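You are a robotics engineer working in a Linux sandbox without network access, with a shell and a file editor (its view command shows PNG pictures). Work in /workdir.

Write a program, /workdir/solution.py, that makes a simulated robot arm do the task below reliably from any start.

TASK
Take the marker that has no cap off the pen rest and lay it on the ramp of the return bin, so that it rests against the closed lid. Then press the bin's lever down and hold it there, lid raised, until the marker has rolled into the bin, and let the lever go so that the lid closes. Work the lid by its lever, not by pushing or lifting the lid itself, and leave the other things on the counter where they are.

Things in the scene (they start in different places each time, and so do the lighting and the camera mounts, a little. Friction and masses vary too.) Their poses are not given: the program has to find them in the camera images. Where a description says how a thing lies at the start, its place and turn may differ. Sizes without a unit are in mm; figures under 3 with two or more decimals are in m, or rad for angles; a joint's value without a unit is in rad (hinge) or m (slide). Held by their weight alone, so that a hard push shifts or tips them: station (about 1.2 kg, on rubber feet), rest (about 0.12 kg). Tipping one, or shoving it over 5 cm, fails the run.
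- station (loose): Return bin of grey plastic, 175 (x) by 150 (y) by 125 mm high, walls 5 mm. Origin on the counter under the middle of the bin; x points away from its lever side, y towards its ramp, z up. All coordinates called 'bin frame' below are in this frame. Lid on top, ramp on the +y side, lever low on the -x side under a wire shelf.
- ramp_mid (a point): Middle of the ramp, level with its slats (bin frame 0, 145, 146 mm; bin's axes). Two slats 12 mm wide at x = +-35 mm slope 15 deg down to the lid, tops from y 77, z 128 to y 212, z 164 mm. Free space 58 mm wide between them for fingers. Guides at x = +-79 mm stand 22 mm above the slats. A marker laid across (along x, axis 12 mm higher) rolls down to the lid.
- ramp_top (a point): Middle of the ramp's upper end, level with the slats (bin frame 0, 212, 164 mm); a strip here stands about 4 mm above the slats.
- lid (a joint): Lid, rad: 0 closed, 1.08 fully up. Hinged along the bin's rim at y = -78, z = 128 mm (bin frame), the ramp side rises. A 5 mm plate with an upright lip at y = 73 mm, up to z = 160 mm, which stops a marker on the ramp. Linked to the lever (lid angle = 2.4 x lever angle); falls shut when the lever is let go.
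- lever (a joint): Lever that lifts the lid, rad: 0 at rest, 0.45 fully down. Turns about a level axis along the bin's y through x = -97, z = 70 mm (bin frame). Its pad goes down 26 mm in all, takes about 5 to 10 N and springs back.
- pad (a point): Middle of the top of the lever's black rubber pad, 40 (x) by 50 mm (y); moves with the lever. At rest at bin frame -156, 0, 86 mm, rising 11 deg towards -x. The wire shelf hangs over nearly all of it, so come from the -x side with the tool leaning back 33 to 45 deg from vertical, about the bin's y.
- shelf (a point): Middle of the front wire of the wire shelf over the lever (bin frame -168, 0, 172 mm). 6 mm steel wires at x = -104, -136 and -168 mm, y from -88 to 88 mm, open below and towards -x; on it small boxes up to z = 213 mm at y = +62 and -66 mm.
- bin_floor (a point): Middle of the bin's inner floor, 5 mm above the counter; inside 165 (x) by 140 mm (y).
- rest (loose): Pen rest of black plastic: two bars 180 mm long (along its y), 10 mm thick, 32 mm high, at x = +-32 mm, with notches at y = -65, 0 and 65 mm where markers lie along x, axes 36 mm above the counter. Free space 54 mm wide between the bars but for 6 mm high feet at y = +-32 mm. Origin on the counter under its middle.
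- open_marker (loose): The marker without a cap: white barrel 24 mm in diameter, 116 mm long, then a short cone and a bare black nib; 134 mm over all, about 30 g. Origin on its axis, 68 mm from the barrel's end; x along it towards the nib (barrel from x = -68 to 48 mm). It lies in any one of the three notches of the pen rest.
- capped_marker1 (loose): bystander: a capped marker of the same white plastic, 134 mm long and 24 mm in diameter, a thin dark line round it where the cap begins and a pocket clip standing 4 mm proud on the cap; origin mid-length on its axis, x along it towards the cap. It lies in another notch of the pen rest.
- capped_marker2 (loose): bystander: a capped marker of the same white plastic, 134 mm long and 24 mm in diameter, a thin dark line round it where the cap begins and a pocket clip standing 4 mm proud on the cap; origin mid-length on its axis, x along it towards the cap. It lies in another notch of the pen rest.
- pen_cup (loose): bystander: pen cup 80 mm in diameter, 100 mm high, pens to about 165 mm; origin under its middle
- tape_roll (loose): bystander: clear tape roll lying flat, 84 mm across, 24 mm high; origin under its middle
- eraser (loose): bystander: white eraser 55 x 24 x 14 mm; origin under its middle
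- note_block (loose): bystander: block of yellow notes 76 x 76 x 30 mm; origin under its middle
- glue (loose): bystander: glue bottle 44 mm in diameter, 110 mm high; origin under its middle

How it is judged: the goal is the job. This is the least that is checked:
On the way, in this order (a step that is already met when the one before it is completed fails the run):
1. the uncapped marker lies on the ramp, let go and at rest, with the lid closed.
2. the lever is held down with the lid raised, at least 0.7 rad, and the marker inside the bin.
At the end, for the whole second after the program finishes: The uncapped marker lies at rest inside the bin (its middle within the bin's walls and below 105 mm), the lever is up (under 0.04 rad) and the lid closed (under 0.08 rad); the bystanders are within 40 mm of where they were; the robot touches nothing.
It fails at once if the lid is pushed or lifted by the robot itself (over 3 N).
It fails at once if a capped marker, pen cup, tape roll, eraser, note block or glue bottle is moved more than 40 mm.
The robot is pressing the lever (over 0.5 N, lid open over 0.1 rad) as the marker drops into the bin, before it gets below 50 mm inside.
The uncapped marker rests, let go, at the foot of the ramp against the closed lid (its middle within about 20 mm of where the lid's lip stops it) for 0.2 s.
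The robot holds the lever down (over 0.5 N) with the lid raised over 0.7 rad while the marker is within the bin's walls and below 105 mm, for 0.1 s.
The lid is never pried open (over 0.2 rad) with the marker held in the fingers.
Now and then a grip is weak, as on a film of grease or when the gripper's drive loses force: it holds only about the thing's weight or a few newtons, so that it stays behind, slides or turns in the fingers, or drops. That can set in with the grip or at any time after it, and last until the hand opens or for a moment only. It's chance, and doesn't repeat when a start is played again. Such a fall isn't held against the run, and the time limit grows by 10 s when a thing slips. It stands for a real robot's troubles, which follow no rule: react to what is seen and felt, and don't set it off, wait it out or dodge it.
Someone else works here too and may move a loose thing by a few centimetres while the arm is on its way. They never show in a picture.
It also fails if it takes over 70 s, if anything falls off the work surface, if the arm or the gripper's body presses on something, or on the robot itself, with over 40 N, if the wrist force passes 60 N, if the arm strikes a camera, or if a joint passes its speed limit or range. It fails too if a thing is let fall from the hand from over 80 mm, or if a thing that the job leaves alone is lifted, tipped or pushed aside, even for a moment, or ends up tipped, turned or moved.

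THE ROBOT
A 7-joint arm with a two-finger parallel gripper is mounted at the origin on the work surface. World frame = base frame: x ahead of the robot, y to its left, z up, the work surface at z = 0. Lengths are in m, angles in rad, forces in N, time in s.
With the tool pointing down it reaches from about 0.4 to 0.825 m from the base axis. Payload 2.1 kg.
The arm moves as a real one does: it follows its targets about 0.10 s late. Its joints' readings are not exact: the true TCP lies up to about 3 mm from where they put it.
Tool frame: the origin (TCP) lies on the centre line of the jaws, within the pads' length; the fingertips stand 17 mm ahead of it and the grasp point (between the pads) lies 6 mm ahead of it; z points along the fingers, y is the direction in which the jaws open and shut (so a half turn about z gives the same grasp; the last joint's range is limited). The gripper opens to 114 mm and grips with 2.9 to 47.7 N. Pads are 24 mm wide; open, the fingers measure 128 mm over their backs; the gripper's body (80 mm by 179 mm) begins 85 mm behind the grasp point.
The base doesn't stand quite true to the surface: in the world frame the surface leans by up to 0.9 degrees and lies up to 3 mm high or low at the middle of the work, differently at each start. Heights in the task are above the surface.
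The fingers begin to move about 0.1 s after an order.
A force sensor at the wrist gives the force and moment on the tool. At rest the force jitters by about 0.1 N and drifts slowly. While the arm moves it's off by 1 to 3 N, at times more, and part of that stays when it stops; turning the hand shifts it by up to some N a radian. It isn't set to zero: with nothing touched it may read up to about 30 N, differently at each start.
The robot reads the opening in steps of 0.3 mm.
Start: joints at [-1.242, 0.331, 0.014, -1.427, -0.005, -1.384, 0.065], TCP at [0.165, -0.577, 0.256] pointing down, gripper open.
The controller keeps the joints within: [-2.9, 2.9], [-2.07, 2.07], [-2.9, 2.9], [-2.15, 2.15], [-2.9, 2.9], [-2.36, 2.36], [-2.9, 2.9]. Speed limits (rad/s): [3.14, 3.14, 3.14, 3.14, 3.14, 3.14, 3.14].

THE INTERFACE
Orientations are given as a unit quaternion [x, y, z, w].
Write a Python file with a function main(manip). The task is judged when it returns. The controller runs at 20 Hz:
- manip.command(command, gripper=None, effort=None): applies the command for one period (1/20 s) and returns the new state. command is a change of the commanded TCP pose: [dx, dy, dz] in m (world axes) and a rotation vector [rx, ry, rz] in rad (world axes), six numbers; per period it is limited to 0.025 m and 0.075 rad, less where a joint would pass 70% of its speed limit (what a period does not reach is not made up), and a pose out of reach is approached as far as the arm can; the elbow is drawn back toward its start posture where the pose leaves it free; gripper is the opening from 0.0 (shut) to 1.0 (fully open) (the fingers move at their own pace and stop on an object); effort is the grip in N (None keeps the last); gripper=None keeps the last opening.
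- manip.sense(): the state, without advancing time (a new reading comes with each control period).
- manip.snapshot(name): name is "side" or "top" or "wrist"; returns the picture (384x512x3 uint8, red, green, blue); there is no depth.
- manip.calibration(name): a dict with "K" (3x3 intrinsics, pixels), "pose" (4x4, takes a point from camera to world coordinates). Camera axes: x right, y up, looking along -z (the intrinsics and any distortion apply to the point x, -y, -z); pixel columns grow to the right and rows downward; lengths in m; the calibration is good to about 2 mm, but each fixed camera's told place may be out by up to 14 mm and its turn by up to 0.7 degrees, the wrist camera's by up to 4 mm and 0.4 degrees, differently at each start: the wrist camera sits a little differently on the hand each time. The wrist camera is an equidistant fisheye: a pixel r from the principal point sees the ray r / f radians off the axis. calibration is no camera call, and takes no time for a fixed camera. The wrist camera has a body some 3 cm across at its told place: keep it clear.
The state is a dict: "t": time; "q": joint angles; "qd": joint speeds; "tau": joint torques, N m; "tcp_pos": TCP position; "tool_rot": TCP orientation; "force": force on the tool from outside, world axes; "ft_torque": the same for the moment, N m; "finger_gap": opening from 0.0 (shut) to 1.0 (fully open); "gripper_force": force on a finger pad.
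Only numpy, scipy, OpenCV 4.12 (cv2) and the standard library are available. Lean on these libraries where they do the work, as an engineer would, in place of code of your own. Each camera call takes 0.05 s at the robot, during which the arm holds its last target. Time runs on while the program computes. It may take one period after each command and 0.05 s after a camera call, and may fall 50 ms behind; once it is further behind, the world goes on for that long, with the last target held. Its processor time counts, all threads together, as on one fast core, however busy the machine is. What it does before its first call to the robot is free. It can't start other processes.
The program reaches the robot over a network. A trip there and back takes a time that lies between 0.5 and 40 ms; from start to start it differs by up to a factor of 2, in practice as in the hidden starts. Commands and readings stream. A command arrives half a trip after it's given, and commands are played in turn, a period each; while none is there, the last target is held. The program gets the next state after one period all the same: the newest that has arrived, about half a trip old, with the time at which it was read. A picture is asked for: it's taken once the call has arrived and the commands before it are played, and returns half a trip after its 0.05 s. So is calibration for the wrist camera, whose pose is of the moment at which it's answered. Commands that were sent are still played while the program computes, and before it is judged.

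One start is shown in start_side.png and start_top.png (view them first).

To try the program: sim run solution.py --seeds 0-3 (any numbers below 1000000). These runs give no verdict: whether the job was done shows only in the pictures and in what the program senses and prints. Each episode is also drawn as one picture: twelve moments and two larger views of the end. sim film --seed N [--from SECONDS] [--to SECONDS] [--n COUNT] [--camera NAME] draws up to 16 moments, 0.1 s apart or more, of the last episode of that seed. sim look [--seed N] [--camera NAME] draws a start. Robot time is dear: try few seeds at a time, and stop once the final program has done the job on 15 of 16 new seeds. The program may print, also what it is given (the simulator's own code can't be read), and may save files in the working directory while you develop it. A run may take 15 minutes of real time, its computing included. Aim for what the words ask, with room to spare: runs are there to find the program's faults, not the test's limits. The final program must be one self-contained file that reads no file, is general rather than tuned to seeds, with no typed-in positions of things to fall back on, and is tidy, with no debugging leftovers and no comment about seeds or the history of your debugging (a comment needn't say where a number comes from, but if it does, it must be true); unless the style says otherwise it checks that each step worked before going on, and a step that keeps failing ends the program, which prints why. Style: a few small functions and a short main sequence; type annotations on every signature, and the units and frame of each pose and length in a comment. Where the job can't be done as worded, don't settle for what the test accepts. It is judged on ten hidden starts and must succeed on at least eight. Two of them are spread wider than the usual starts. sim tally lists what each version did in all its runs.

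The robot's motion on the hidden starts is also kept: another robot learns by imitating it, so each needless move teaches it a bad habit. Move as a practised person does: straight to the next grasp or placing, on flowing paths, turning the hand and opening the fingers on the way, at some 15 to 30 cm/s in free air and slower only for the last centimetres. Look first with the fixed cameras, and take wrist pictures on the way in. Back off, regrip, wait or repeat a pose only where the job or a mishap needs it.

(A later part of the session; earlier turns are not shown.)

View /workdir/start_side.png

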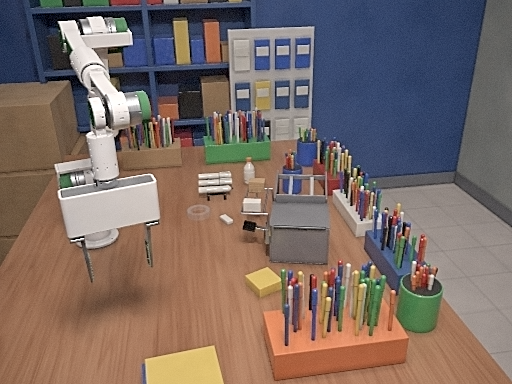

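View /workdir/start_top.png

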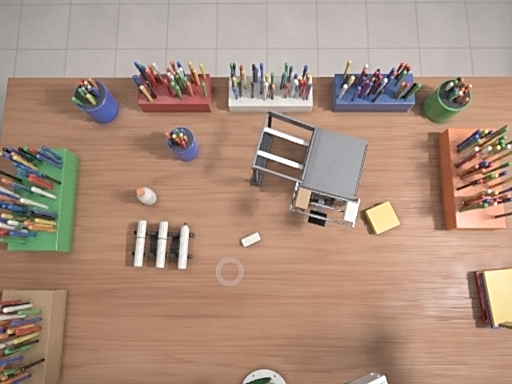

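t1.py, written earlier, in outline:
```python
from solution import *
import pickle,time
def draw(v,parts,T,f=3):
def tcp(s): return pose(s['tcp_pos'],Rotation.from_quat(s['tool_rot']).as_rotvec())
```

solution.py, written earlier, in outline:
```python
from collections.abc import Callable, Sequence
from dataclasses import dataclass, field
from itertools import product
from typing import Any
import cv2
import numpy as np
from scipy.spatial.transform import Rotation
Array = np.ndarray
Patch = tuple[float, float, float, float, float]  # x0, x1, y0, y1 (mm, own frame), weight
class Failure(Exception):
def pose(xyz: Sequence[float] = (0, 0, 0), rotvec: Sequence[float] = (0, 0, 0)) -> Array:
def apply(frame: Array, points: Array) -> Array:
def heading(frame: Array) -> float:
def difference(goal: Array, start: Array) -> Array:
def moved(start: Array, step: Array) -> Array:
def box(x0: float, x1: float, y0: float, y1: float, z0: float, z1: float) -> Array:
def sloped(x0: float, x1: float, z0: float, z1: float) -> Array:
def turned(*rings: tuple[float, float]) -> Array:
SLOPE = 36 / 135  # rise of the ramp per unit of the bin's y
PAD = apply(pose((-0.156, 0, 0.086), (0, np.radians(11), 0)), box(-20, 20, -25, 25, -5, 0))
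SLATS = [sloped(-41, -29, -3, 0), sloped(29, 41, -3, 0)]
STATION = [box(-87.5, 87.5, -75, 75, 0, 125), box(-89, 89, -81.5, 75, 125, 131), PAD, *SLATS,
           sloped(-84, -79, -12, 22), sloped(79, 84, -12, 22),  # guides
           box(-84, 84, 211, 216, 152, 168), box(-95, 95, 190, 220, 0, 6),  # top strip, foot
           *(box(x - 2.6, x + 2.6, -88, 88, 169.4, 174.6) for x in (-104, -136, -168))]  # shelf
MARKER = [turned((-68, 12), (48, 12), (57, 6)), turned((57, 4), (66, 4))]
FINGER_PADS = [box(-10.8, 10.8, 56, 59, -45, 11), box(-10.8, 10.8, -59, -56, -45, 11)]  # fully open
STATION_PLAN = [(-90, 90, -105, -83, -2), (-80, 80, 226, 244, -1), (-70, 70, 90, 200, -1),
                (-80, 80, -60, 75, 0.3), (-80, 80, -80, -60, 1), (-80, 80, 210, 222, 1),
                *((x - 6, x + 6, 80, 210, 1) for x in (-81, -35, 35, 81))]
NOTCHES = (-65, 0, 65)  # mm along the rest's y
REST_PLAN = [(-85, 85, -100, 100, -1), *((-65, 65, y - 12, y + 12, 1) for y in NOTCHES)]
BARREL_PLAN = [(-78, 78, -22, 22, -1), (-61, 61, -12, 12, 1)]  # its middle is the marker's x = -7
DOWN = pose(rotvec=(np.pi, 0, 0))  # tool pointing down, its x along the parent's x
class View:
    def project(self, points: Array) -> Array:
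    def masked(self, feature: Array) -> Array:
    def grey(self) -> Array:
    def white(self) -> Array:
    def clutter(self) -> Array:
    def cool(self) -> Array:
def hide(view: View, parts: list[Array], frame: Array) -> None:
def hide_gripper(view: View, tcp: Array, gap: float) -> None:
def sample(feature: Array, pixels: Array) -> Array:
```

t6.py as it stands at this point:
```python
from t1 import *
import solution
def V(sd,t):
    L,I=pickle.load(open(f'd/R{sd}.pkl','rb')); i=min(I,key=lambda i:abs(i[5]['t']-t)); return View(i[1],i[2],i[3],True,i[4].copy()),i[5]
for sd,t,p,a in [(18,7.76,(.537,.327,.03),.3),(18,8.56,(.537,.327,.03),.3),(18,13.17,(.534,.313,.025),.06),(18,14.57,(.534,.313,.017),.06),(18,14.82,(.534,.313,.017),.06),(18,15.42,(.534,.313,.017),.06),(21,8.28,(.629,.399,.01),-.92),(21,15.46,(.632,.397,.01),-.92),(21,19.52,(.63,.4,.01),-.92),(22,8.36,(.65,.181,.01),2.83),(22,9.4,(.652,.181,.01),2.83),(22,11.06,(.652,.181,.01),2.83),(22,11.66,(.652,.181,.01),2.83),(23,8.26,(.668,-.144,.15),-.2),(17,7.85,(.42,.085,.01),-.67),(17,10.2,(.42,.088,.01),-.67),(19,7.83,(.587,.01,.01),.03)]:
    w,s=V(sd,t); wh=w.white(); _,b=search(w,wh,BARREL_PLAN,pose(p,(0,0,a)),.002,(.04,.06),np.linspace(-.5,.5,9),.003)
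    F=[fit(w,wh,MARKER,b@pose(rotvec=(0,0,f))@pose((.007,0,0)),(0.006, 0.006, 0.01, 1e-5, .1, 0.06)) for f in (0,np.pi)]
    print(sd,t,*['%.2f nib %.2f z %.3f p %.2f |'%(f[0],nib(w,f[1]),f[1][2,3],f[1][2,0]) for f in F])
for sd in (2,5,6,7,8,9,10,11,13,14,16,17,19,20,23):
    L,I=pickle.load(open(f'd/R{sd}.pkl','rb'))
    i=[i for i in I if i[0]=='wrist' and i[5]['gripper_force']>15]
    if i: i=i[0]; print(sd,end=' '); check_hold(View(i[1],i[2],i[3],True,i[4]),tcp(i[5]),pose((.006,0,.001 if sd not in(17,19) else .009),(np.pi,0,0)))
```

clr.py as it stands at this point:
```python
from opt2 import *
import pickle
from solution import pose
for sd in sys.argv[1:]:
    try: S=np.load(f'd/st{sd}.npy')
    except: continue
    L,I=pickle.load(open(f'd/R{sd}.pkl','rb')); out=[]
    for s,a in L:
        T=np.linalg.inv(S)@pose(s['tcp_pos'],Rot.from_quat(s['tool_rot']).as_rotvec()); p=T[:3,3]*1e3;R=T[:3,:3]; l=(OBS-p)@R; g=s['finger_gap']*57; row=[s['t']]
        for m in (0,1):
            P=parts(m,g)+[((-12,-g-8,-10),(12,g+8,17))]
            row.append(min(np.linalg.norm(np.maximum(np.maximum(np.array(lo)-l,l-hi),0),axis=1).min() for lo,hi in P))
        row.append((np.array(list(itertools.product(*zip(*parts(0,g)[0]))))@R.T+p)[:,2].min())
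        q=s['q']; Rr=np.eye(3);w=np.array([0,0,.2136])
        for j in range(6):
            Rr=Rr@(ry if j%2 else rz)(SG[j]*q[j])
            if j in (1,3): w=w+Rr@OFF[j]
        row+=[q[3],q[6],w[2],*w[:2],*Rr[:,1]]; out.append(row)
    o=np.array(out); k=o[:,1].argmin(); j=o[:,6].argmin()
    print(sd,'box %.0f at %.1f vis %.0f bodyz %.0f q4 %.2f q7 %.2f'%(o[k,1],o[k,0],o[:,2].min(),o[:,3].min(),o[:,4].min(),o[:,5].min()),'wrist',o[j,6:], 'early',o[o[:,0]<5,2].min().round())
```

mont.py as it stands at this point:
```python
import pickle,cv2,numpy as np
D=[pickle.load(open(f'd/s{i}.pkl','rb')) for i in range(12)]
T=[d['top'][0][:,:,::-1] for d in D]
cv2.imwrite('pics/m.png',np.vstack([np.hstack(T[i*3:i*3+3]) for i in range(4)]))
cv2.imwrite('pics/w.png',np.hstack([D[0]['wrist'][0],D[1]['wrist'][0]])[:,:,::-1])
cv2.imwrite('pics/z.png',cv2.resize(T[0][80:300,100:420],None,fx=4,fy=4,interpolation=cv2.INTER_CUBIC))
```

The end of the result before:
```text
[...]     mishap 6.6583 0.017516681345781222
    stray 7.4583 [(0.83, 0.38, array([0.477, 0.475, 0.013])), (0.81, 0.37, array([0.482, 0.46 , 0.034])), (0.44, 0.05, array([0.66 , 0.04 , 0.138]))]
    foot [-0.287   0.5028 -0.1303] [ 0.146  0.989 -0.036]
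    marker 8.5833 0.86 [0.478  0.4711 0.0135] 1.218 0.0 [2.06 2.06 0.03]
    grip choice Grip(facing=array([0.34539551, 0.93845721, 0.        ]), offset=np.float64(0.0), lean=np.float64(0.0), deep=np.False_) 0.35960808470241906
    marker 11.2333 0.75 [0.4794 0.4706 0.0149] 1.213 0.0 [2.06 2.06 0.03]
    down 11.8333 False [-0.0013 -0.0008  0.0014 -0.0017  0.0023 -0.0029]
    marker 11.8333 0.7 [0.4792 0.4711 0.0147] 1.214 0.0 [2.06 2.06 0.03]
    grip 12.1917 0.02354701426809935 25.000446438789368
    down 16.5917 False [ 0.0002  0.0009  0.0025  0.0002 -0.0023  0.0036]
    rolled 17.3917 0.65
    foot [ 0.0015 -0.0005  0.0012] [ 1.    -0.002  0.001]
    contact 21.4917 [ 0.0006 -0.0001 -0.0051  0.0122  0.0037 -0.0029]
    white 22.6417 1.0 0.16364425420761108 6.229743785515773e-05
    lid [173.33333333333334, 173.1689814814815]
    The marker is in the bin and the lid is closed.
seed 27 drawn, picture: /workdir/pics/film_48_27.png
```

```bash
cd /workdir; cat > t7.py <<'E'
from t1 import *
import solution; solution.print=lambda *a:0
T=[]
for sd in (7,8,10,11,12,13,14,15,16,17,18,19,20,21,22,23,24,25,27):
    L,I=pickle.load(open(f'd/R{sd}.pkl','rb')); S=np.load(f'd/st{sd}.npy')
    vs=[View(i[1],i[2],i[3],False,i[4]) for i in I if i[0]=='top'][-3:]; s=find_station(vs[0],S,(.07,.07),.21); f=raised(on_ramp(s,FOOT_Y),.005)
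    print(sd,*[[round(patch(v,g(v),f,.02,.004),2) for v in vs] for g in (View.white,lambda v:v.image[...,2]/np.float32(255),View.cool)])
    if sd in(24,25,23,15):
        u=vs[0].project(f[:3,3]).astype(int); T.append(np.hstack([cv2.resize(v.image[u[1]-45:u[1]+55,u[0]-55:u[0]+75,::-1],None,fx=3,fy=3) for v in vs]))
cv2.imwrite('pics/z.png',np.vstack(T))
E
python3 t7.py
```

View /workdir/pics/z.png

```text
7 [1.0, 0.25, 0.26] [0.99, 0.5, 0.5] [-0.01, -0.94, -0.9]
8 [1.0, 0.1, 0.11] [0.86, 0.26, 0.27] [-0.16, -0.53, -0.53]
10 [1.0, 0.22, 0.25] [0.85, 0.32, 0.32] [-0.06, -0.47, -0.42]
11 [1.0, -0.03, -0.01] [0.76, 0.22, 0.24] [-0.14, -0.67, -0.7]
12 [1.0, -0.01, -0.0] [0.87, 0.2, 0.2] [-0.06, -0.59, -0.56]
13 [1.0, 0.17, 0.2] [0.92, 0.4, 0.4] [-0.04, -0.81, -0.76]
14 [1.0, 0.24, 0.26] [0.94, 0.29, 0.3] [-0.03, -0.33, -0.34]
15 [1.0, 0.29, 0.3] [0.92, 0.43, 0.42] [-0.15, -0.64, -0.62]
16 [1.0, 0.26, 0.28] [0.96, 0.34, 0.33] [-0.04, -0.45, -0.4]
17 [1.0, 0.25, 0.28] [0.9, 0.37, 0.38] [-0.12, -0.57, -0.52]
18 [1.0, 0.11, 0.11] [0.9, 0.31, 0.3] [-0.08, -0.65, -0.63]
19 [1.0, 0.08, 0.11] [0.89, 0.24, 0.24] [-0.06, -0.52, -0.47]
20 [1.0, 0.09, 0.1] [0.86, 0.26, 0.27] [-0.06, -0.58, -0.58]
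21 [1.0, 0.26, 0.29] [0.88, 0.5, 0.5] [-0.03, -0.89, -0.84]
22 [1.0, 0.24, 0.28] [0.96, 0.48, 0.48] [-0.03, -0.89, -0.83]
23 [1.0, 0.33, 0.36] [0.97, 0.44, 0.44] [-0.08, -0.61, -0.55]
24 [1.0, 0.48, 0.49] [0.94, 0.46, 0.46] [-0.09, -0.36, -0.34]
25 [1.0, 0.37, 0.39] [0.94, 0.42, 0.41] [-0.07, -0.44, -0.41]
27 [1.0, 0.16, 0.18] [0.88, 0.48, 0.47] [-0.2, -1.04, -0.99]
```

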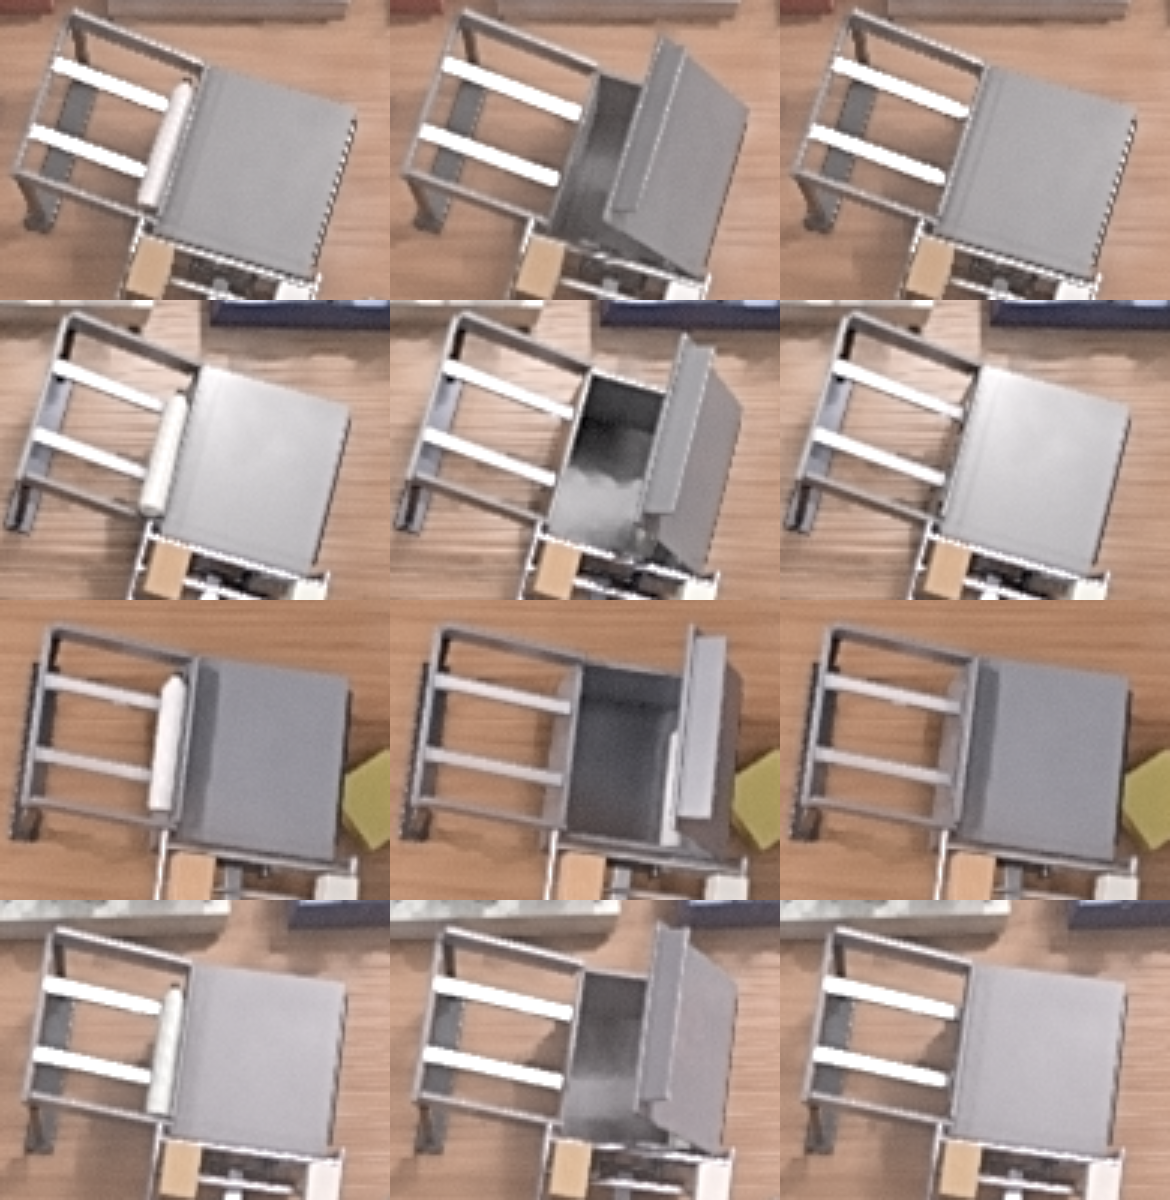

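```bash
cd /workdir; cat > lid.py <<'E'
from t1 import *
import solution,sys; solution.print=lambda *a:0
out=[]
for sd in sys.argv[1:]:
    L,I=pickle.load(open(f'd/R{sd}.pkl','rb')); S=np.load(f'd/st{sd}.npy')
    vs=[View(i[1],i[2],i[3],False,i[4]) for i in I if i[0]=='top'][-3:]; s=find_station(vs[0],S,(.07,.07),.21); res=[]
    for v in vs:
        g=cv2.GaussianBlur(v.image.astype(np.float32),(0,0),.7); sc=[]; A=np.arange(-.1,1.2,.01)
        for a in A:
            F=s@pose((0,-.078,.128),(a,0,0)); P,N=outline(v,[box(-89,89,0,153,-2,3),box(-84,84,149,153,0,32)],F); U=v.project(apply(F,P))[:,None]
            sc.append(np.minimum(np.abs(sample(g,U+N[:,None])-sample(g,U-N[:,None])).max(-1),30).mean())
        res.append(round(float(A[np.argmax(sc)]),2))
    out.append(f'{sd}:{res}')
print(*out)
E
python3 lid.py 7 8 10 11 12 13 14 15 16 17 18 19 20 21 22 23 24 25 27; cat solution.py
```

```text
7:[-0.05, 0.88, -0.05] 8:[-0.09, -0.1, -0.09] 10:[-0.0, 0.94, 0.04] 11:[-0.1, -0.06, -0.09] 12:[-0.1, 0.92, 0.08] 13:[-0.04, 0.92, 0.01] 14:[-0.04, -0.1, 0.05] 15:[-0.06, 0.87, -0.06] 16:[-0.07, 0.94, -0.06] 17:[0.02, 0.88, 0.05] 18:[-0.04, -0.1, -0.04] 19:[-0.1, 0.88, -0.07] 20:[-0.09, 0.92, -0.09] 21:[0.25, 0.84, 0.03] 22:[-0.03, 1.0, -0.04] 23:[0.04, -0.09, -0.05] 24:[0.01, 1.02, 0.07] 25:[-0.08, -0.09, -0.06] 27:[-0.07, 0.92, -0.05]
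"""Lay the uncapped marker on the return bin's ramp, then work the lever so that it rolls in.

Units are m, rad, N and s unless a comment says mm. A pose is a 4x4 matrix from the thing's own
frame (as the task defines it) to the world, unless a comment names another frame.
"""
from collections.abc import Callable, Sequence
from dataclasses import dataclass, field
from itertools import product
from typing import Any

import cv2
import numpy as np
from scipy.spatial.transform import Rotation

Array = np.ndarray
Patch = tuple[float, float, float, float, float]  # x0, x1, y0, y1 (mm, own frame), weight

cv2.setNumThreads(1)


class Failure(Exception):
    """A step did not work and cannot be made good."""


# ---------------------------------------------------------------- geometry

def pose(xyz: Sequence[float] = (0, 0, 0), rotvec: Sequence[float] = (0, 0, 0)) -> Array:
    """Pose from a position (m) and a rotation vector (rad)."""
    out = np.eye(4)
    out[:3, :3], out[:3, 3] = Rotation.from_rotvec(rotvec).as_matrix(), xyz
    return out


def apply(frame: Array, points: Array) -> Array:
    """Points (m) of `frame`, in its parent frame."""
    return points @ frame[:3, :3].T + frame[:3, 3]


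def heading(frame: Array) -> float:
    """Direction (rad) of a frame's x axis about its parent's z."""
    return float(np.arctan2(frame[1, 0], frame[0, 0]))


def difference(goal: Array, start: Array) -> Array:
    """Shift (m) and rotation vector (rad), world axes, from `start` to `goal`."""
    turn = Rotation.from_matrix(goal[:3, :3] @ start[:3, :3].T).as_rotvec()
    return np.r_[goal[:3, 3] - start[:3, 3], turn]


def moved(start: Array, step: Array) -> Array:
    """`start` after a shift (m) and a turn about its origin (rad), world axes."""
    out = pose(rotvec=step[3:]) @ start
    out[:3, 3] = start[:3, 3] + step[:3]
    return out


def box(x0: float, x1: float, y0: float, y1: float, z0: float, z1: float) -> Array:
    """Corners (m) of a box given in mm."""
    return np.array(list(product((x0, x1), (y0, y1), (z0, z1)))) / 1000


def sloped(x0: float, x1: float, z0: float, z1: float) -> Array:
    """Corners (m, bin frame) of a rail along the ramp; mm, with z above the slats' tops."""
    corners = box(x0, x1, 77, 212, 128 + z0, 128 + z1)
    corners[:, 2] += SLOPE * (corners[:, 1] - 0.077)
    return corners


def turned(*rings: tuple[float, float]) -> Array:
    """Points (m) on a body of revolution about x, from (x, radius) pairs in mm."""
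    angles = np.linspace(0, 2 * np.pi, 24, endpoint=False)
    return np.array([(x, r * np.cos(a), r * np.sin(a)) for x, r in rings for a in angles]) / 1000


# Convex parts whose outlines are fitted to pictures, each in its thing's own frame.
SLOPE = 36 / 135  # rise of the ramp per unit of the bin's y
PAD = apply(pose((-0.156, 0, 0.086), (0, np.radians(11), 0)), box(-20, 20, -25, 25, -5, 0))
SLATS = [sloped(-41, -29, -3, 0), sloped(29, 41, -3, 0)]
STATION = [box(-87.5, 87.5, -75, 75, 0, 125), box(-89, 89, -81.5, 75, 125, 131), PAD, *SLATS,
           sloped(-84, -79, -12, 22), sloped(79, 84, -12, 22),  # guides
           box(-84, 84, 211, 216, 152, 168), box(-95, 95, 190, 220, 0, 6),  # top strip, foot
           *(box(x - 2.6, x + 2.6, -88, 88, 169.4, 174.6) for x in (-104, -136, -168))]  # shelf
MARKER = [turned((-68, 12), (48, 12), (57, 6)), turned((57, 4), (66, 4))]
FINGER_PADS = [box(-10.8, 10.8, 56, 59, -45, 11), box(-10.8, 10.8, -59, -56, -45, 11)]  # fully open

# Views from above, for the coarse search: weight > 0 on the thing, < 0 on the counter round it.
STATION_PLAN = [(-90, 90, -105, -83, -2), (-80, 80, 226, 244, -1), (-70, 70, 90, 200, -1),
                (-80, 80, -60, 75, 0.3), (-80, 80, -80, -60, 1), (-80, 80, 210, 222, 1),
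                *((x - 6, x + 6, 80, 210, 1) for x in (-81, -35, 35, 81))]
NOTCHES = (-65, 0, 65)  # mm along the rest's y
REST_PLAN = [(-85, 85, -100, 100, -1), *((-65, 65, y - 12, y + 12, 1) for y in NOTCHES)]
BARREL_PLAN = [(-78, 78, -22, 22, -1), (-61, 61, -12, 12, 1)]  # its middle is the marker's x = -7

DOWN = pose(rotvec=(np.pi, 0, 0))  # tool pointing down, its x along the parent's x


# ---------------------------------------------------------------- vision

@dataclass
class View:
    """A picture with its camera's intrinsics (pixels) and pose."""
    image: Array
    intrinsics: Array
    camera: Array
    fisheye: bool
    hidden: Array  # mask of the pixels to ignore

    def project(self, points: Array) -> Array:
        """Pixels (column, row) of world points (m)."""
        ray = (points - self.camera[:3, 3]) @ self.camera[:3, :3] * (1, -1, -1)
        if self.fisheye:
            radius = np.hypot(ray[..., 0], ray[..., 1]) + 1e-9
            scale = np.arctan2(radius, ray[..., 2]) / radius
        else:
            scale = 1 / ray[..., 2]
        return ray[..., :2] * scale[..., None] * self.intrinsics.diagonal()[:2] + self.intrinsics[:2, 2]

    def masked(self, feature: Array) -> Array:
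        """`feature` with a non-committal value at the hidden pixels."""
        return np.where(self.hidden, np.float32(0.45), feature)

    def grey(self) -> Array:
        """Per pixel, about 1 for grey of any brightness and 0 for wood or any other colour."""
        red, green, blue = cv2.split(self.image)
        high = cv2.max(cv2.max(red, green), blue).astype(np.float32)
        low = cv2.min(cv2.min(red, green), blue)
        return np.clip((0.28 - (high - low) / (high + 10)) / 0.15, 0, 1)

    def white(self) -> Array:
        """Per pixel, about 1 for white plastic and 0 for wood."""
        red, green, blue = cv2.split(self.image)
        return np.clip((cv2.min(green, blue) - np.float32(0.6) * cv2.max(red, blue)) / 70, -0.2, 1)

    def clutter(self) -> Array:
        """Per pixel, about 0 for the counter's wood, lit or shaded, and up to 1 for things on it."""
        redness = 1 - self.image[..., 1] / (self.image[..., 0] + np.float32(1))
        return np.clip(1.5 * (0.9 - redness / np.median(redness[~self.hidden])), 0, 1)

    def cool(self) -> Array:
        """Per pixel, about 0 for grey or black and -1 for wood; linear, so edges stay in place."""
        return (self.image[..., 2].astype(np.float32) - self.image[..., 0]) / 60


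def hide(view: View, parts: list[Array], frame: Array) -> None:
    """Mark the pixels that these convex parts cover as hidden."""
    for part in parts:
        hull = cv2.convexHull(view.project(apply(frame, part)).astype(np.int32))
        cv2.fillConvexPoly(view.hidden.view(np.uint8), hull, 1)


def hide_gripper(view: View, tcp: Array, gap: float) -> None:
    """Mark what the gripper covers in a wrist picture, its fingers `gap` (m) apart."""
    inner = gap * 500  # mm from the centre line to a pad
    for side in (-1, 1):
        hide(view, [box(-14, 14, side * (inner - 1), side * (inner + 10), -88, 15),
                    box(-16, 16, side * inner, side * (inner + 32), -95, -88)], tcp)
    rows, columns = np.ogrid[:view.hidden.shape[0], :view.hidden.shape[1]]
    view.hidden |= rows > 318 - 0.0005 * (columns - 265) ** 2  # the body fills the picture's foot


def sample(feature: Array, pixels: Array) -> Array:
    """Feature values at a two-dimensional array of pixels."""
    return cv2.remap(feature, pixels.astype(np.float32), None, cv2.INTER_LINEAR,
                     borderMode=cv2.BORDER_REPLICATE)


def search(view: View, feature: Array, plan: list[Patch], near: Array, height: float,
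           reach: Sequence[float], turns: Sequence[float], cell: float) -> tuple[float, Array]:
    """Best contrast and pose of `plan` on a plane `height` (m) above the pose `near`.

    Tries shifts up to `reach` (m, along near's x and y) in steps of `cell` (m), and `turns` (rad).
    """
    size = np.abs(np.array(plan)[:, :4]).reshape(-1, 2, 2).max(axis=(0, 2)) / 1000 / cell
    half = np.max([size * abs(np.cos(t)) + size[::-1] * abs(np.sin(t)) for t in turns], axis=0)
    half, steps = half.astype(int) + 1, (np.array(reach) / cell).astype(int)
    x, y = np.meshgrid(*(np.arange(-n, n + 1) * cell for n in half + steps))
    pixels = view.project(apply(near, np.dstack([x, y, np.full_like(x, height)])))
    plane = sample(view.masked(feature), pixels)
    x, y = (np.arange(-n, n + 1) * cell * 1000 for n in half)
    upright = np.zeros((len(y), len(x)), np.float32)
    for x0, x1, y0, y1, weight in plan:
        upright[np.ix_((y0 < y) & (y < y1), (x0 < x) & (x < x1))] = weight
    upright /= np.where(upright > 0, upright[upright > 0].sum(), -upright[upright < 0].sum())
    found = []
    for turn in turns:
        warp = cv2.getRotationMatrix2D(half.tolist(), -np.degrees(turn), 1)
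        weights = cv2.warpAffine(upright, warp, upright.shape[::-1])
        _, score, _, at = cv2.minMaxLoc(cv2.matchTemplate(plane, weights, cv2.TM_CCORR))
        found.append((score, at, turn))
    score, at, turn = max(found)
    return score, near @ pose((*((at - steps) * cell), 0), (0, 0, turn))


def outline(view: View, parts: list[Array], frame: Array) -> tuple[Array, Array]:
    """Points (m, own frame) on the parts' outlines, and their outward normals in the picture."""
    points, along = [], []
    for part in parts:
        ray = apply(np.linalg.inv(view.camera) @ frame, part)
        flat = (ray[:, :2] / np.maximum(-ray[:, 2:], 0.01)).astype(np.float32)
        ring = part[cv2.convexHull(flat, returnPoints=False).ravel()]
        sides = np.roll(ring, -1, axis=0) - ring
        lengths = np.linalg.norm(sides, axis=1)
        ends = np.cumsum(lengths)
        spots = np.arange(0.001, ends[-1], np.clip(ends[-1] / 80, 0.002, 0.008))
        side = np.searchsorted(ends, spots)
        along.append(sides[side] / lengths[side, None])
        points.append(ring[side] + along[-1] * (spots - (ends - lengths)[side])[:, None])
    points, along = np.vstack(points), np.vstack(along)
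    pixels = view.project(apply(frame, points))
    tangent = view.project(apply(frame, points + 1e-4 * along)) - pixels
    normals = tangent[:, ::-1] * (-1, 1) / np.linalg.norm(tangent, axis=1, keepdims=True)
    seen = np.all((pixels > 4) & (pixels < np.subtract(view.hidden.shape[::-1], 5)), axis=1)
    seen[seen] = ~view.hidden[tuple(pixels[seen].astype(int).T[::-1])]
    return points[seen], normals[seen]


def fit(view: View, feature: Array, parts: list[Array], start: Array,
        spread: Sequence[float]) -> tuple[float, Array]:
    """Move `start` until the parts' outlines lie on edges where `feature` falls off outwards.

    `spread` is how far it may be out along (m) and about (rad) its own axes.
    Returns the share of the outline that lies on an edge, and the pose.
    """
    feature = cv2.GaussianBlur(feature, (0, 0), 0.7)
    change, share = np.zeros(6), 0.0  # in units of `spread`
    for span in (12, 7, 4, 2):  # pixels searched to each side
        frame = start @ pose(*np.split(change * spread, 2))
        points, normals = outline(view, parts, frame)
        if len(points) < 10:
            return 0.0, start
        pixels = view.project(apply(frame, points))
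        offsets = np.arange(-span - 1, span + 1.1, 0.25)
        profile = sample(feature, pixels[:, None] + offsets[:, None] * normals[:, None])
        fall = profile[:, :-8] - profile[:, 8:]
        error, weight = offsets[4:-4][fall.argmax(axis=1)], np.clip(fall.max(axis=1) / 0.12 - 1, 0, 1)
        share = float(np.sum(weight * (np.abs(error) < 1.3))) / max(len(points), 70)
        slopes = np.stack([np.sum((view.project(apply(frame @ pose(*np.split(nudge, 2)), points))
                                   - pixels) * normals, axis=1) * 100
                           for nudge in np.diag(spread) / 100], axis=1)
        step = np.zeros(6)
        for scale in (span, span / 2, span / 3, span / 3):
            weighted = slopes.T * weight / (1 + ((error - slopes @ step) / scale) ** 2) ** 2 / 4
            step = np.linalg.solve(weighted @ slopes + np.eye(6), weighted @ error - change)
        change += step
    return share, start @ pose(*np.split(change * spread, 2))


def best_fit(view: View, feature: Array, parts: list[Array], starts: list[Array],
             spread: Sequence[float]) -> tuple[float, Array]:
    """The best result of `fit` from several starting poses."""
    return max((fit(view, feature, parts, start, spread) for start in starts), key=lambda result: result[0])


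def patch(view: View, feature: Array, frame: Array, half_x: float, half_y: float) -> float:
    """Mean of `feature` over a rectangle (half sizes in m) about the origin of `frame`."""
    x, y = np.meshgrid(np.linspace(-half_x, half_x, 12), np.linspace(-half_y, half_y, 12))
    return float(sample(feature, view.project(apply(frame, np.dstack([x, y, 0 * x])))).mean())


def level(frame: Array, z: float) -> Array:
    """`frame` stood upright with its origin at height `z` (m)."""
    return pose((*frame[:2, 3], z), (0, 0, heading(frame)))


def find_station(view: View, near: Array, reach: Sequence[float], turn: float) -> Array:
    """The station's pose from above, within `reach` (m) and `turn` (rad) of the pose `near`."""
    score, rough = search(view, view.grey(), STATION_PLAN, level(near, 0), 0.14, reach,
                          np.arange(-turn, turn + 0.01, 0.07), 0.005)
    spread = (0.01, 0.01, 0.004 if view.fisheye else 1e-4, 0.004, 0.004, 0.05)
    share, station = best_fit(view, view.cool(), STATION, [rough, near] if view.fisheye else [rough], spread)
    print('station', round(score, 2), round(share, 2), station[:3, 3].round(4), round(heading(station), 3))
    if score < 0.35:
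        raise Failure("the return bin is not to be seen")
    return station


def find_rest(view: View, near: Array, reach: Sequence[float], turn: float) -> Array:
    """The pen rest's pose, by its three markers, within `reach` (m) and `turn` (rad) of `near`."""
    score, rest = search(view, view.white(), REST_PLAN, near, 0.038, reach,
                         np.arange(-turn, turn + 0.01, 0.07), 0.004)
    print('rest', round(score, 2), rest[:2, 3].round(3), round(heading(rest), 2))
    if score < 0.3:
        raise Failure("the markers on the pen rest are not to be seen")
    return rest


def cap_line(view: View, marker: Array) -> float:
    """Depth (0 to 1) of the darkest thin line across the barrel of a marker at this pose."""
    x, y = np.meshgrid(np.arange(-0.04, 0.04, 0.001), np.linspace(-0.005, 0.005, 7))
    pixels = view.project(apply(marker, np.dstack([x, y, np.full_like(x, 0.011)])))
    shade = sample(view.image[..., 2].astype(np.float32), pixels).mean(axis=0, keepdims=True)
< truncated lines 293-521 >
... the marker."""
    hide(view, SLATS, scene.station)
    for index in scene.caps.argsort()[1:]:
        hide(view, [box(-72, 72, -13, 13, -5, 12)], notches(scene.rest)[index])


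def grasp_pose(marker: Array, grip: Grip) -> Array:
    """TCP pose that takes a marker at this pose with this grip."""
    flip = 0 if marker[:2, 0] @ grip.facing[:2] > 0 else np.pi
    lift = 0.002 if grip.deep else 0.010 + 0.01 * abs(grip.lean)
    return (marker @ pose((MASS_CENTRE, 0, lift), (0, 0, flip))
            @ pose((grip.offset, 0, 0), (0, grip.lean, 0)) @ DOWN)


def choose_grip(view: View, scene: Scene) -> Grip:
    """The grip on a strayed marker that leaves the most room for the fingers and the hand."""
    clutter = view.masked(view.clutter())

    def cost(grip: Grip) -> float:
        tcp = grasp_pose(scene.marker, grip)
        hand = apply(np.linalg.inv(scene.station) @ tcp, HAND)[:, None]
        room = np.maximum(STATION_BULK[:, 0] - hand, hand - STATION_BULK[:, 1]).max(axis=2).min()
        wrist = np.linalg.norm(apply(tcp, np.array([0, 0, -0.32]))[:2])
        turn = np.arccos(np.clip(tcp[:2, 0] @ tcp[:2, 3] / np.linalg.norm(tcp[:2, 3]), -1, 1))
        if room < 0.003 or wrist < INNER_REACH - 0.02 or turn > 2.2:
            return np.inf
        fingers = sum(patch(view, clutter, tcp @ pose((0, y, 0.005)), 0.016, 0.007) for y in (-0.025, 0.025))
        body = patch(view, clutter, tcp @ pose((0, 0, -0.085)), 0.04, 0.1)
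        tried = sum(distance(tcp, other) < 0.015 for other in scene.blocked)
        return (fingers + 2 * body + tried + 40 * max(0, 0.015 - room)
                + 3 * abs(grip.offset) + 0.5 * abs(grip.lean) + 0.1 * turn)

    in_notch = np.linalg.norm((scene.marker - notches(scene.rest)[scene.caps.argmin()])[:3, 3]) < 0.015
    offsets = [0.0] if in_notch else np.linspace(-0.04, 0.04, 5)
    grips = [Grip(side * scene.marker[:3, 0], offset, lean, in_notch)
             for side in (-1, 1) for offset in offsets for lean in np.linspace(-0.5, 0.5, 5)]
    best = min(grips, key=cost)
    print('grip choice', best, cost(best))
    if cost(best) == np.inf:
        raise Failure("the marker has fallen where the hand cannot get at it")
    return best


def approach_rest(arm: Arm, scene: Scene) -> None:
    """Pass over the shelf to the pen rest, checking on the way in where the marker lies."""
    over = raised(grasp_pose(scene.marker, scene.grip), 0.12)
    via = moved(arm.target, 0.65 * difference(over, arm.target))
    via[:3, 3] = apply(scene.station, np.array([-0.19, 0.12, 0.27]))
    arm.fingers(REST_GAP)
    arm.go(via, blend=0.08)
    arm.go(over, blend=0.08)
    sight_marker(arm, scene)


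def holding(arm: Arm) -> bool:
    """Whether the fingers stand as far apart as the marker's barrel is thick."""
    return 0.019 < arm.gap < 0.029


def home_in(arm: Arm, goal: Callable[[], Array], sight: Callable[[], bool], stop: Callable[[], bool]) -> bool:
    """Lower the TCP to `goal()`, starting over if `sight` shows that the goal has been moved.

    Looks once just clear of the goal and once there. False if `sight` fails or `stop` fires.
    """
    for _ in range(6):
        aim = goal()
        if not (arm.go(raised(aim, 0.07), 0.25, 0.03, stop) and arm.go(raised(aim, 0.032), 0.18, 0.007, stop)
                and sight()):
            return False
        if distance(goal(), aim) > 0.008:
            continue
        aim, touched = goal(), arm.guard(5)
        arm.go(aim, 0.08, stop=lambda: stop() or touched())
        if touched():
            arm.go(raised(arm.tcp, 0.001), SLOW, 0.001)
        print('down', arm.state['t'], touched(), difference(arm.tcp, aim).round(4))
        if stop() or not sight():
            return False
        if distance(goal(), aim) < 0.008:
            return True
        arm.go(raised(arm.target, 0.04), 0.15, 0.01, stop)
    return False


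def pick(arm: Arm, scene: Scene) -> bool:
    """Come down on the marker and grip it; True if it is held."""
    def goal() -> Array:
        return grasp_pose(scene.marker, scene.grip)

    bumped = arm.guard(12)
    if not home_in(arm, goal, lambda: sight_marker(arm, scene), bumped) or distance(goal(), arm.tcp) > 0.007:
        scene.blocked.append(goal())
        return False
    arm.fingers(0)
    arm.wait(0.7, lambda: arm.state["gripper_force"] > 15)
    print('grip', arm.state['t'], arm.gap, arm.state['gripper_force'])
    return holding(arm)


def release_pose(station: Array, held: Array) -> Array:
    """TCP pose that lays the marker (`held`: its pose in the tool frame) just above the slats."""
    flip = 0 if held[0, 0] > 0 else np.pi
    return on_ramp(station, RELEASE_Y) @ pose((0, 0, 0.002), (0, 0, flip)) @ np.linalg.inv(held)


def check_hold(view: View, tcp: Array, held: Array) -> Array:
    """The marker's pose in the tool frame: `held`, unless the picture shows that it has slipped."""
    white, spread = view.white(), (0.008, 0.001, 0.004, 1e-5, 0.1, 0.01)
    as_gripped, _ = fit(view, white, MARKER, tcp @ held, (0.003, 0.001, 0.003, 1e-5, 0.03, 0.01))
    print('in hand', round(as_gripped, 2))
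    if as_gripped > 0.25:
        return held
    slips = [pose((x, 0, 0), (0, turn, 0)) for x in (-0.015, 0, 0.015) for turn in np.linspace(-0.6, 0.6, 5)]
    share, seen = best_fit(view, white, MARKER, [tcp @ held @ slip for slip in slips], spread)
    print('in hand', round(share, 2), difference(np.linalg.inv(tcp) @ seen, held).round(3))
    return np.linalg.inv(tcp) @ seen if share > as_gripped + 0.15 else held


def place(arm: Arm, scene: Scene) -> bool:
    """Carry the held marker to the ramp and let it go near the foot; False if it is lost."""
    def lost() -> bool:
        return not holding(arm)

    def sight(view: View | None = None) -> bool:
        view = view or arm.look("wrist")
        hide(view, MARKER, arm.tcp @ held)
        scene.station = find_station(view, scene.station, (0.06, 0.06), 0.21)
        return True

    start, held = arm.target, np.linalg.inv(arm.tcp) @ scene.marker
    over = at_height(release_pose(scene.station, held), CARRY_HEIGHT)
    # A strayed marker may lie close to tall things, so it is lifted clear before it is carried.
    lift = at_height(start, CARRY_HEIGHT) if scene.strayed else raised(start, 0.09)
    climb = at_height(moved(start, 0.25 * difference(over, start)), CARRY_HEIGHT)
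    if not (arm.go(lift, 0.2, 0.05, lost) and arm.go(climb, FAST, 0.05, lost) and arm.go(over, FAST, 0.06, lost)):
        return False
    first = arm.look("wrist")
    held = check_hold(first, arm.tcp, held)
    sight(first)
    if not home_in(arm, lambda: release_pose(scene.station, held), sight, lost):
        if holding(arm):
            raise Failure("the ramp's place keeps changing")
        return False
    arm.fingers(STRAY_GAP)
    arm.wait(0.6, lambda: arm.gap > 0.034)
    arm.go(raised(arm.target, 0.11), 0.2, blend=0.035)
    return True


def at_foot(scene: Scene) -> bool:
    """Whether the marker, as last seen, lies across the ramp against the lid."""
    offset = np.linalg.inv(on_ramp(scene.station, FOOT_Y)) @ scene.marker
    print('foot', offset[:3, 3].round(4), offset[:3, 0].round(3))
    return bool(np.all(np.abs(offset[:3, 3]) < (0.03, 0.01, 0.012)) and abs(offset[0, 0]) > 0.98)


def rolled_to_lid(arm: Arm, scene: Scene) -> bool:
    """Check from above that the marker has rolled down to the lid, giving it time if it is slow."""
    for _ in range(3):
        view = arm.look("wrist")
        share, scene.marker = find_marker(view, on_ramp(scene.station, FOOT_Y + 0.01), (0.015, 0.025), [0], 0.02)
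        print('rolled', arm.state['t'], round(share, 2))
        if share > 0.25 and at_foot(scene):
            return True
        arm.wait(0.4)
    return False


def spot_stray(arm: Arm, scene: Scene) -> bool:
    """Search a wrist picture for the marker on the counter, on the rest and on the station."""
    view = arm.look("wrist")
    hide_lookalikes(view, scene)
    places = [(level(arm.tcp, 0.012), (0.22, 0.28)), (raised(scene.rest, 0.038), (0.06, 0.11)),
              (on_ramp(scene.station, FOOT_Y), (0.07, 0.15))]
    found = [find_marker(view, near, reach, ALL_TURNS, 0.1) for near, reach in places]
    print('stray', arm.state['t'], [(round(float(s), 2), round(nib(view, m), 2), m[:3, 3].round(3)) for s, m in found])
    share, marker = max(found, key=lambda f: f[0] + nib(view, f[1]))
    if share > 0.5:
        scene.marker = marker
    return share > 0.5


def find_stray(arm: Arm, scene: Scene) -> None:
    """After a mishap, rise and find the marker: from the wrist, or failing that from the top."""
    scene.strayed = True
    arm.fingers(max(STRAY_GAP, arm.gap))
    arm.wait(0.3)
    arm.go(at_height(arm.target, max(arm.target[2, 3], 0.2)), blend=0.005)
    arm.wait(0.5)
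    if spot_stray(arm, scene):
        return
    arm.go(at_height(arm.target, 0.27), blend=0.03)
    arm.go(scene.station @ pose((-0.17, -0.22, 0.27)) @ DOWN, blend=0.005)  # out of the top camera's way
    view = arm.look("top")
    appeared = np.maximum(view.white() - scene.first_view.white().clip(0), 0)
    score, marker = search(view, appeared, BARREL_PLAN, pose((0.55, 0.1, 0)), 0.012, (0.3, 0.45), ALL_TURNS, 0.005)
    print('top stray', score, marker[:3, 3])
    arm.go(pose((*marker[:2, 3], 0.27), (0, 0, np.arctan2(*marker[1::-1, 3]))) @ DOWN, blend=0.005)
    arm.wait(0.2)
    if not spot_stray(arm, scene):
        raise Failure("the marker has slipped away and is not to be seen")


def approach_stray(arm: Arm, scene: Scene) -> None:
    """Move over the strayed marker, choose a grip, and turn the hand to it above everything else."""
    if np.linalg.norm(scene.marker[:2, 3] - arm.target[:2, 3]) > 0.04:
        over = at_height(arm.target, CARRY_HEIGHT)
        arm.go(over, blend=0.03)
        over[:2, 3] = scene.marker[:2, 3]
        arm.go(over, blend=0.005)
        sight_marker(arm, scene)
    scene.grip = choose_grip(arm.look("wrist"), scene)
    arm.fingers(REST_GAP if scene.grip.deep else STRAY_GAP)
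    arm.go(at_height(grasp_pose(scene.marker, scene.grip), arm.target[2, 3]), blend=0.01)


def lay_on_ramp(arm: Arm, scene: Scene) -> None:
    """Bring the marker to rest against the lid, picking it up again after a slip."""
    for attempt in range(5):
        if attempt:
            approach_stray(arm, scene)
        if pick(arm, scene) and place(arm, scene) and rolled_to_lid(arm, scene):
            return
        print('mishap', arm.state['t'], arm.gap)
        find_stray(arm, scene)
        if at_foot(scene):
            return
    raise Failure("the marker did not reach the foot of the ramp in five tries")


def press_pose(station: Array, offset: Sequence[float]) -> Array:
    """TCP pose with the shut fingers' lower edge at `offset` (m, bin's axes) from its spot on the pad.

    The elbow cannot fold enough to lean the tool back towards the base, so the tool comes in
    under the shelf from the bin's -y side, nearly level, with the wrist camera on top.
    """
    spot = np.array([-0.160, -0.011, 0.088])  # m, bin frame
    outward = np.arctan2(*apply(station, spot)[1::-1]) - heading(station)
    yaw = np.clip(outward + np.radians(74), np.radians(55), np.radians(80))
    tool = pose(spot + offset, (0, 0, yaw)) @ pose(rotvec=(0, -np.radians(81), 0)) @ DOWN
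    tool = tool @ pose(rotvec=(0, 0, np.radians(4)))  # keeps the last joint off its limit
    return station @ tool @ pose((0.012, 0, -0.014))


def watch_station(arm: Arm, scene: Scene) -> tuple[View, bool]:
    """A top picture, and whether the station has been moved since the last; its pose follows."""
    view, last = arm.look("top"), scene.seen_from_top
    scene.seen_from_top = find_station(view, scene.station if last is None else last, (0.07, 0.07), 0.21)
    shifted = last is not None and distance(scene.seen_from_top, last) > 0.006
    if shifted:
        scene.station = scene.station @ np.linalg.inv(last) @ scene.seen_from_top
    return view, shifted


def approach_lever(arm: Arm, scene: Scene) -> None:
    """Cross over the bin and come down beside the shelf, turning the hand level on the way."""
    outside = press_pose(scene.station, (-0.045, -0.11, 0.15))
    arm.fingers(0)
    arm.go(at_height(moved(arm.target, 0.25 * difference(outside, arm.target)), 0.28), blend=0.06)
    arm.go(outside, blend=0.06)


def hold_lever(arm: Arm, scene: Scene, before: View) -> bool:
    """From just over the pad, press it and hold it down; True once the marker has left the ramp."""
    def marker_seen(view: View) -> float:
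        return patch(view, view.white(), raised(on_ramp(scene.seen_from_top, FOOT_Y), 0.005), 0.02, 0.004)

    if arm.go(press_pose(scene.station, (0, 0, -0.01)), 0.035, stop=arm.guard(2.5)):
        return False  # no touch where the pad should be
    print('contact', arm.state['t'], difference(arm.tcp, press_pose(scene.station, (0, 0, 0))).round(4))
    bottom = at_height(press_pose(scene.station, (0, 0, 0)), arm.tcp[2, 3] - STROKE)
    arm.go(bottom, 0.04, stop=arm.guard(11))
    for _ in range(5):
        arm.wait(0.5)
        now = marker_seen(arm.look("top"))
        print('white', arm.state['t'], marker_seen(before), now, arm.tcp[2, 3] - bottom[2, 3])
        if now < 0.6 * marker_seen(before):
            return True
    return False


def work_lever(arm: Arm, scene: Scene) -> None:
    """Reach in under the shelf, let the marker into the bin, and check that the lid has closed."""
    arm.go(press_pose(scene.station, (-0.03, -0.085, 0.012)), blend=0.03)
    watch_station(arm, scene)
    for _ in range(4):
        bumped = arm.guard(6)
        reached = (arm.go(press_pose(scene.station, (-0.015, -0.04, 0.008)), 0.15, 0.02, bumped)
                   and arm.go(press_pose(scene.station, (0, 0, 0.007)), 0.12, 0.003, bumped))
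        before, shifted = watch_station(arm, scene)
        rolled_in = reached and not shifted and hold_lever(arm, scene, before)
        arm.go(at_height(arm.target, press_pose(scene.station, (0, 0, 0.008))[2, 3]), SLOW, blend=0.003)
        arm.go(press_pose(scene.station, (-0.015, -0.045, 0.009)), 0.15, blend=0.002)
        after, _ = watch_station(arm, scene)
        if rolled_in:
            lid = scene.seen_from_top @ pose((0, 0.025, 0.131))
            shades = [patch(view, view.image, lid, 0.05, 0.025) for view in (before, after)]
            print('lid', shades)
            if shades[1] < 0.75 * shades[0]:  # the bin is dark inside
                raise Failure("the lid has not closed")
            return
    raise Failure("the marker did not roll into the bin in four tries at the lever")


def main(manip: Any) -> None:
    arm = Arm(manip)
    try:
        arm.align_camera()
        scene = survey(arm)
        approach_rest(arm, scene)
        lay_on_ramp(arm, scene)
        approach_lever(arm, scene)
        work_lever(arm, scene)
        print("The marker is in the bin and the lid is closed.")
    except Failure as why:
        print(f"Stopped: {why}")
```

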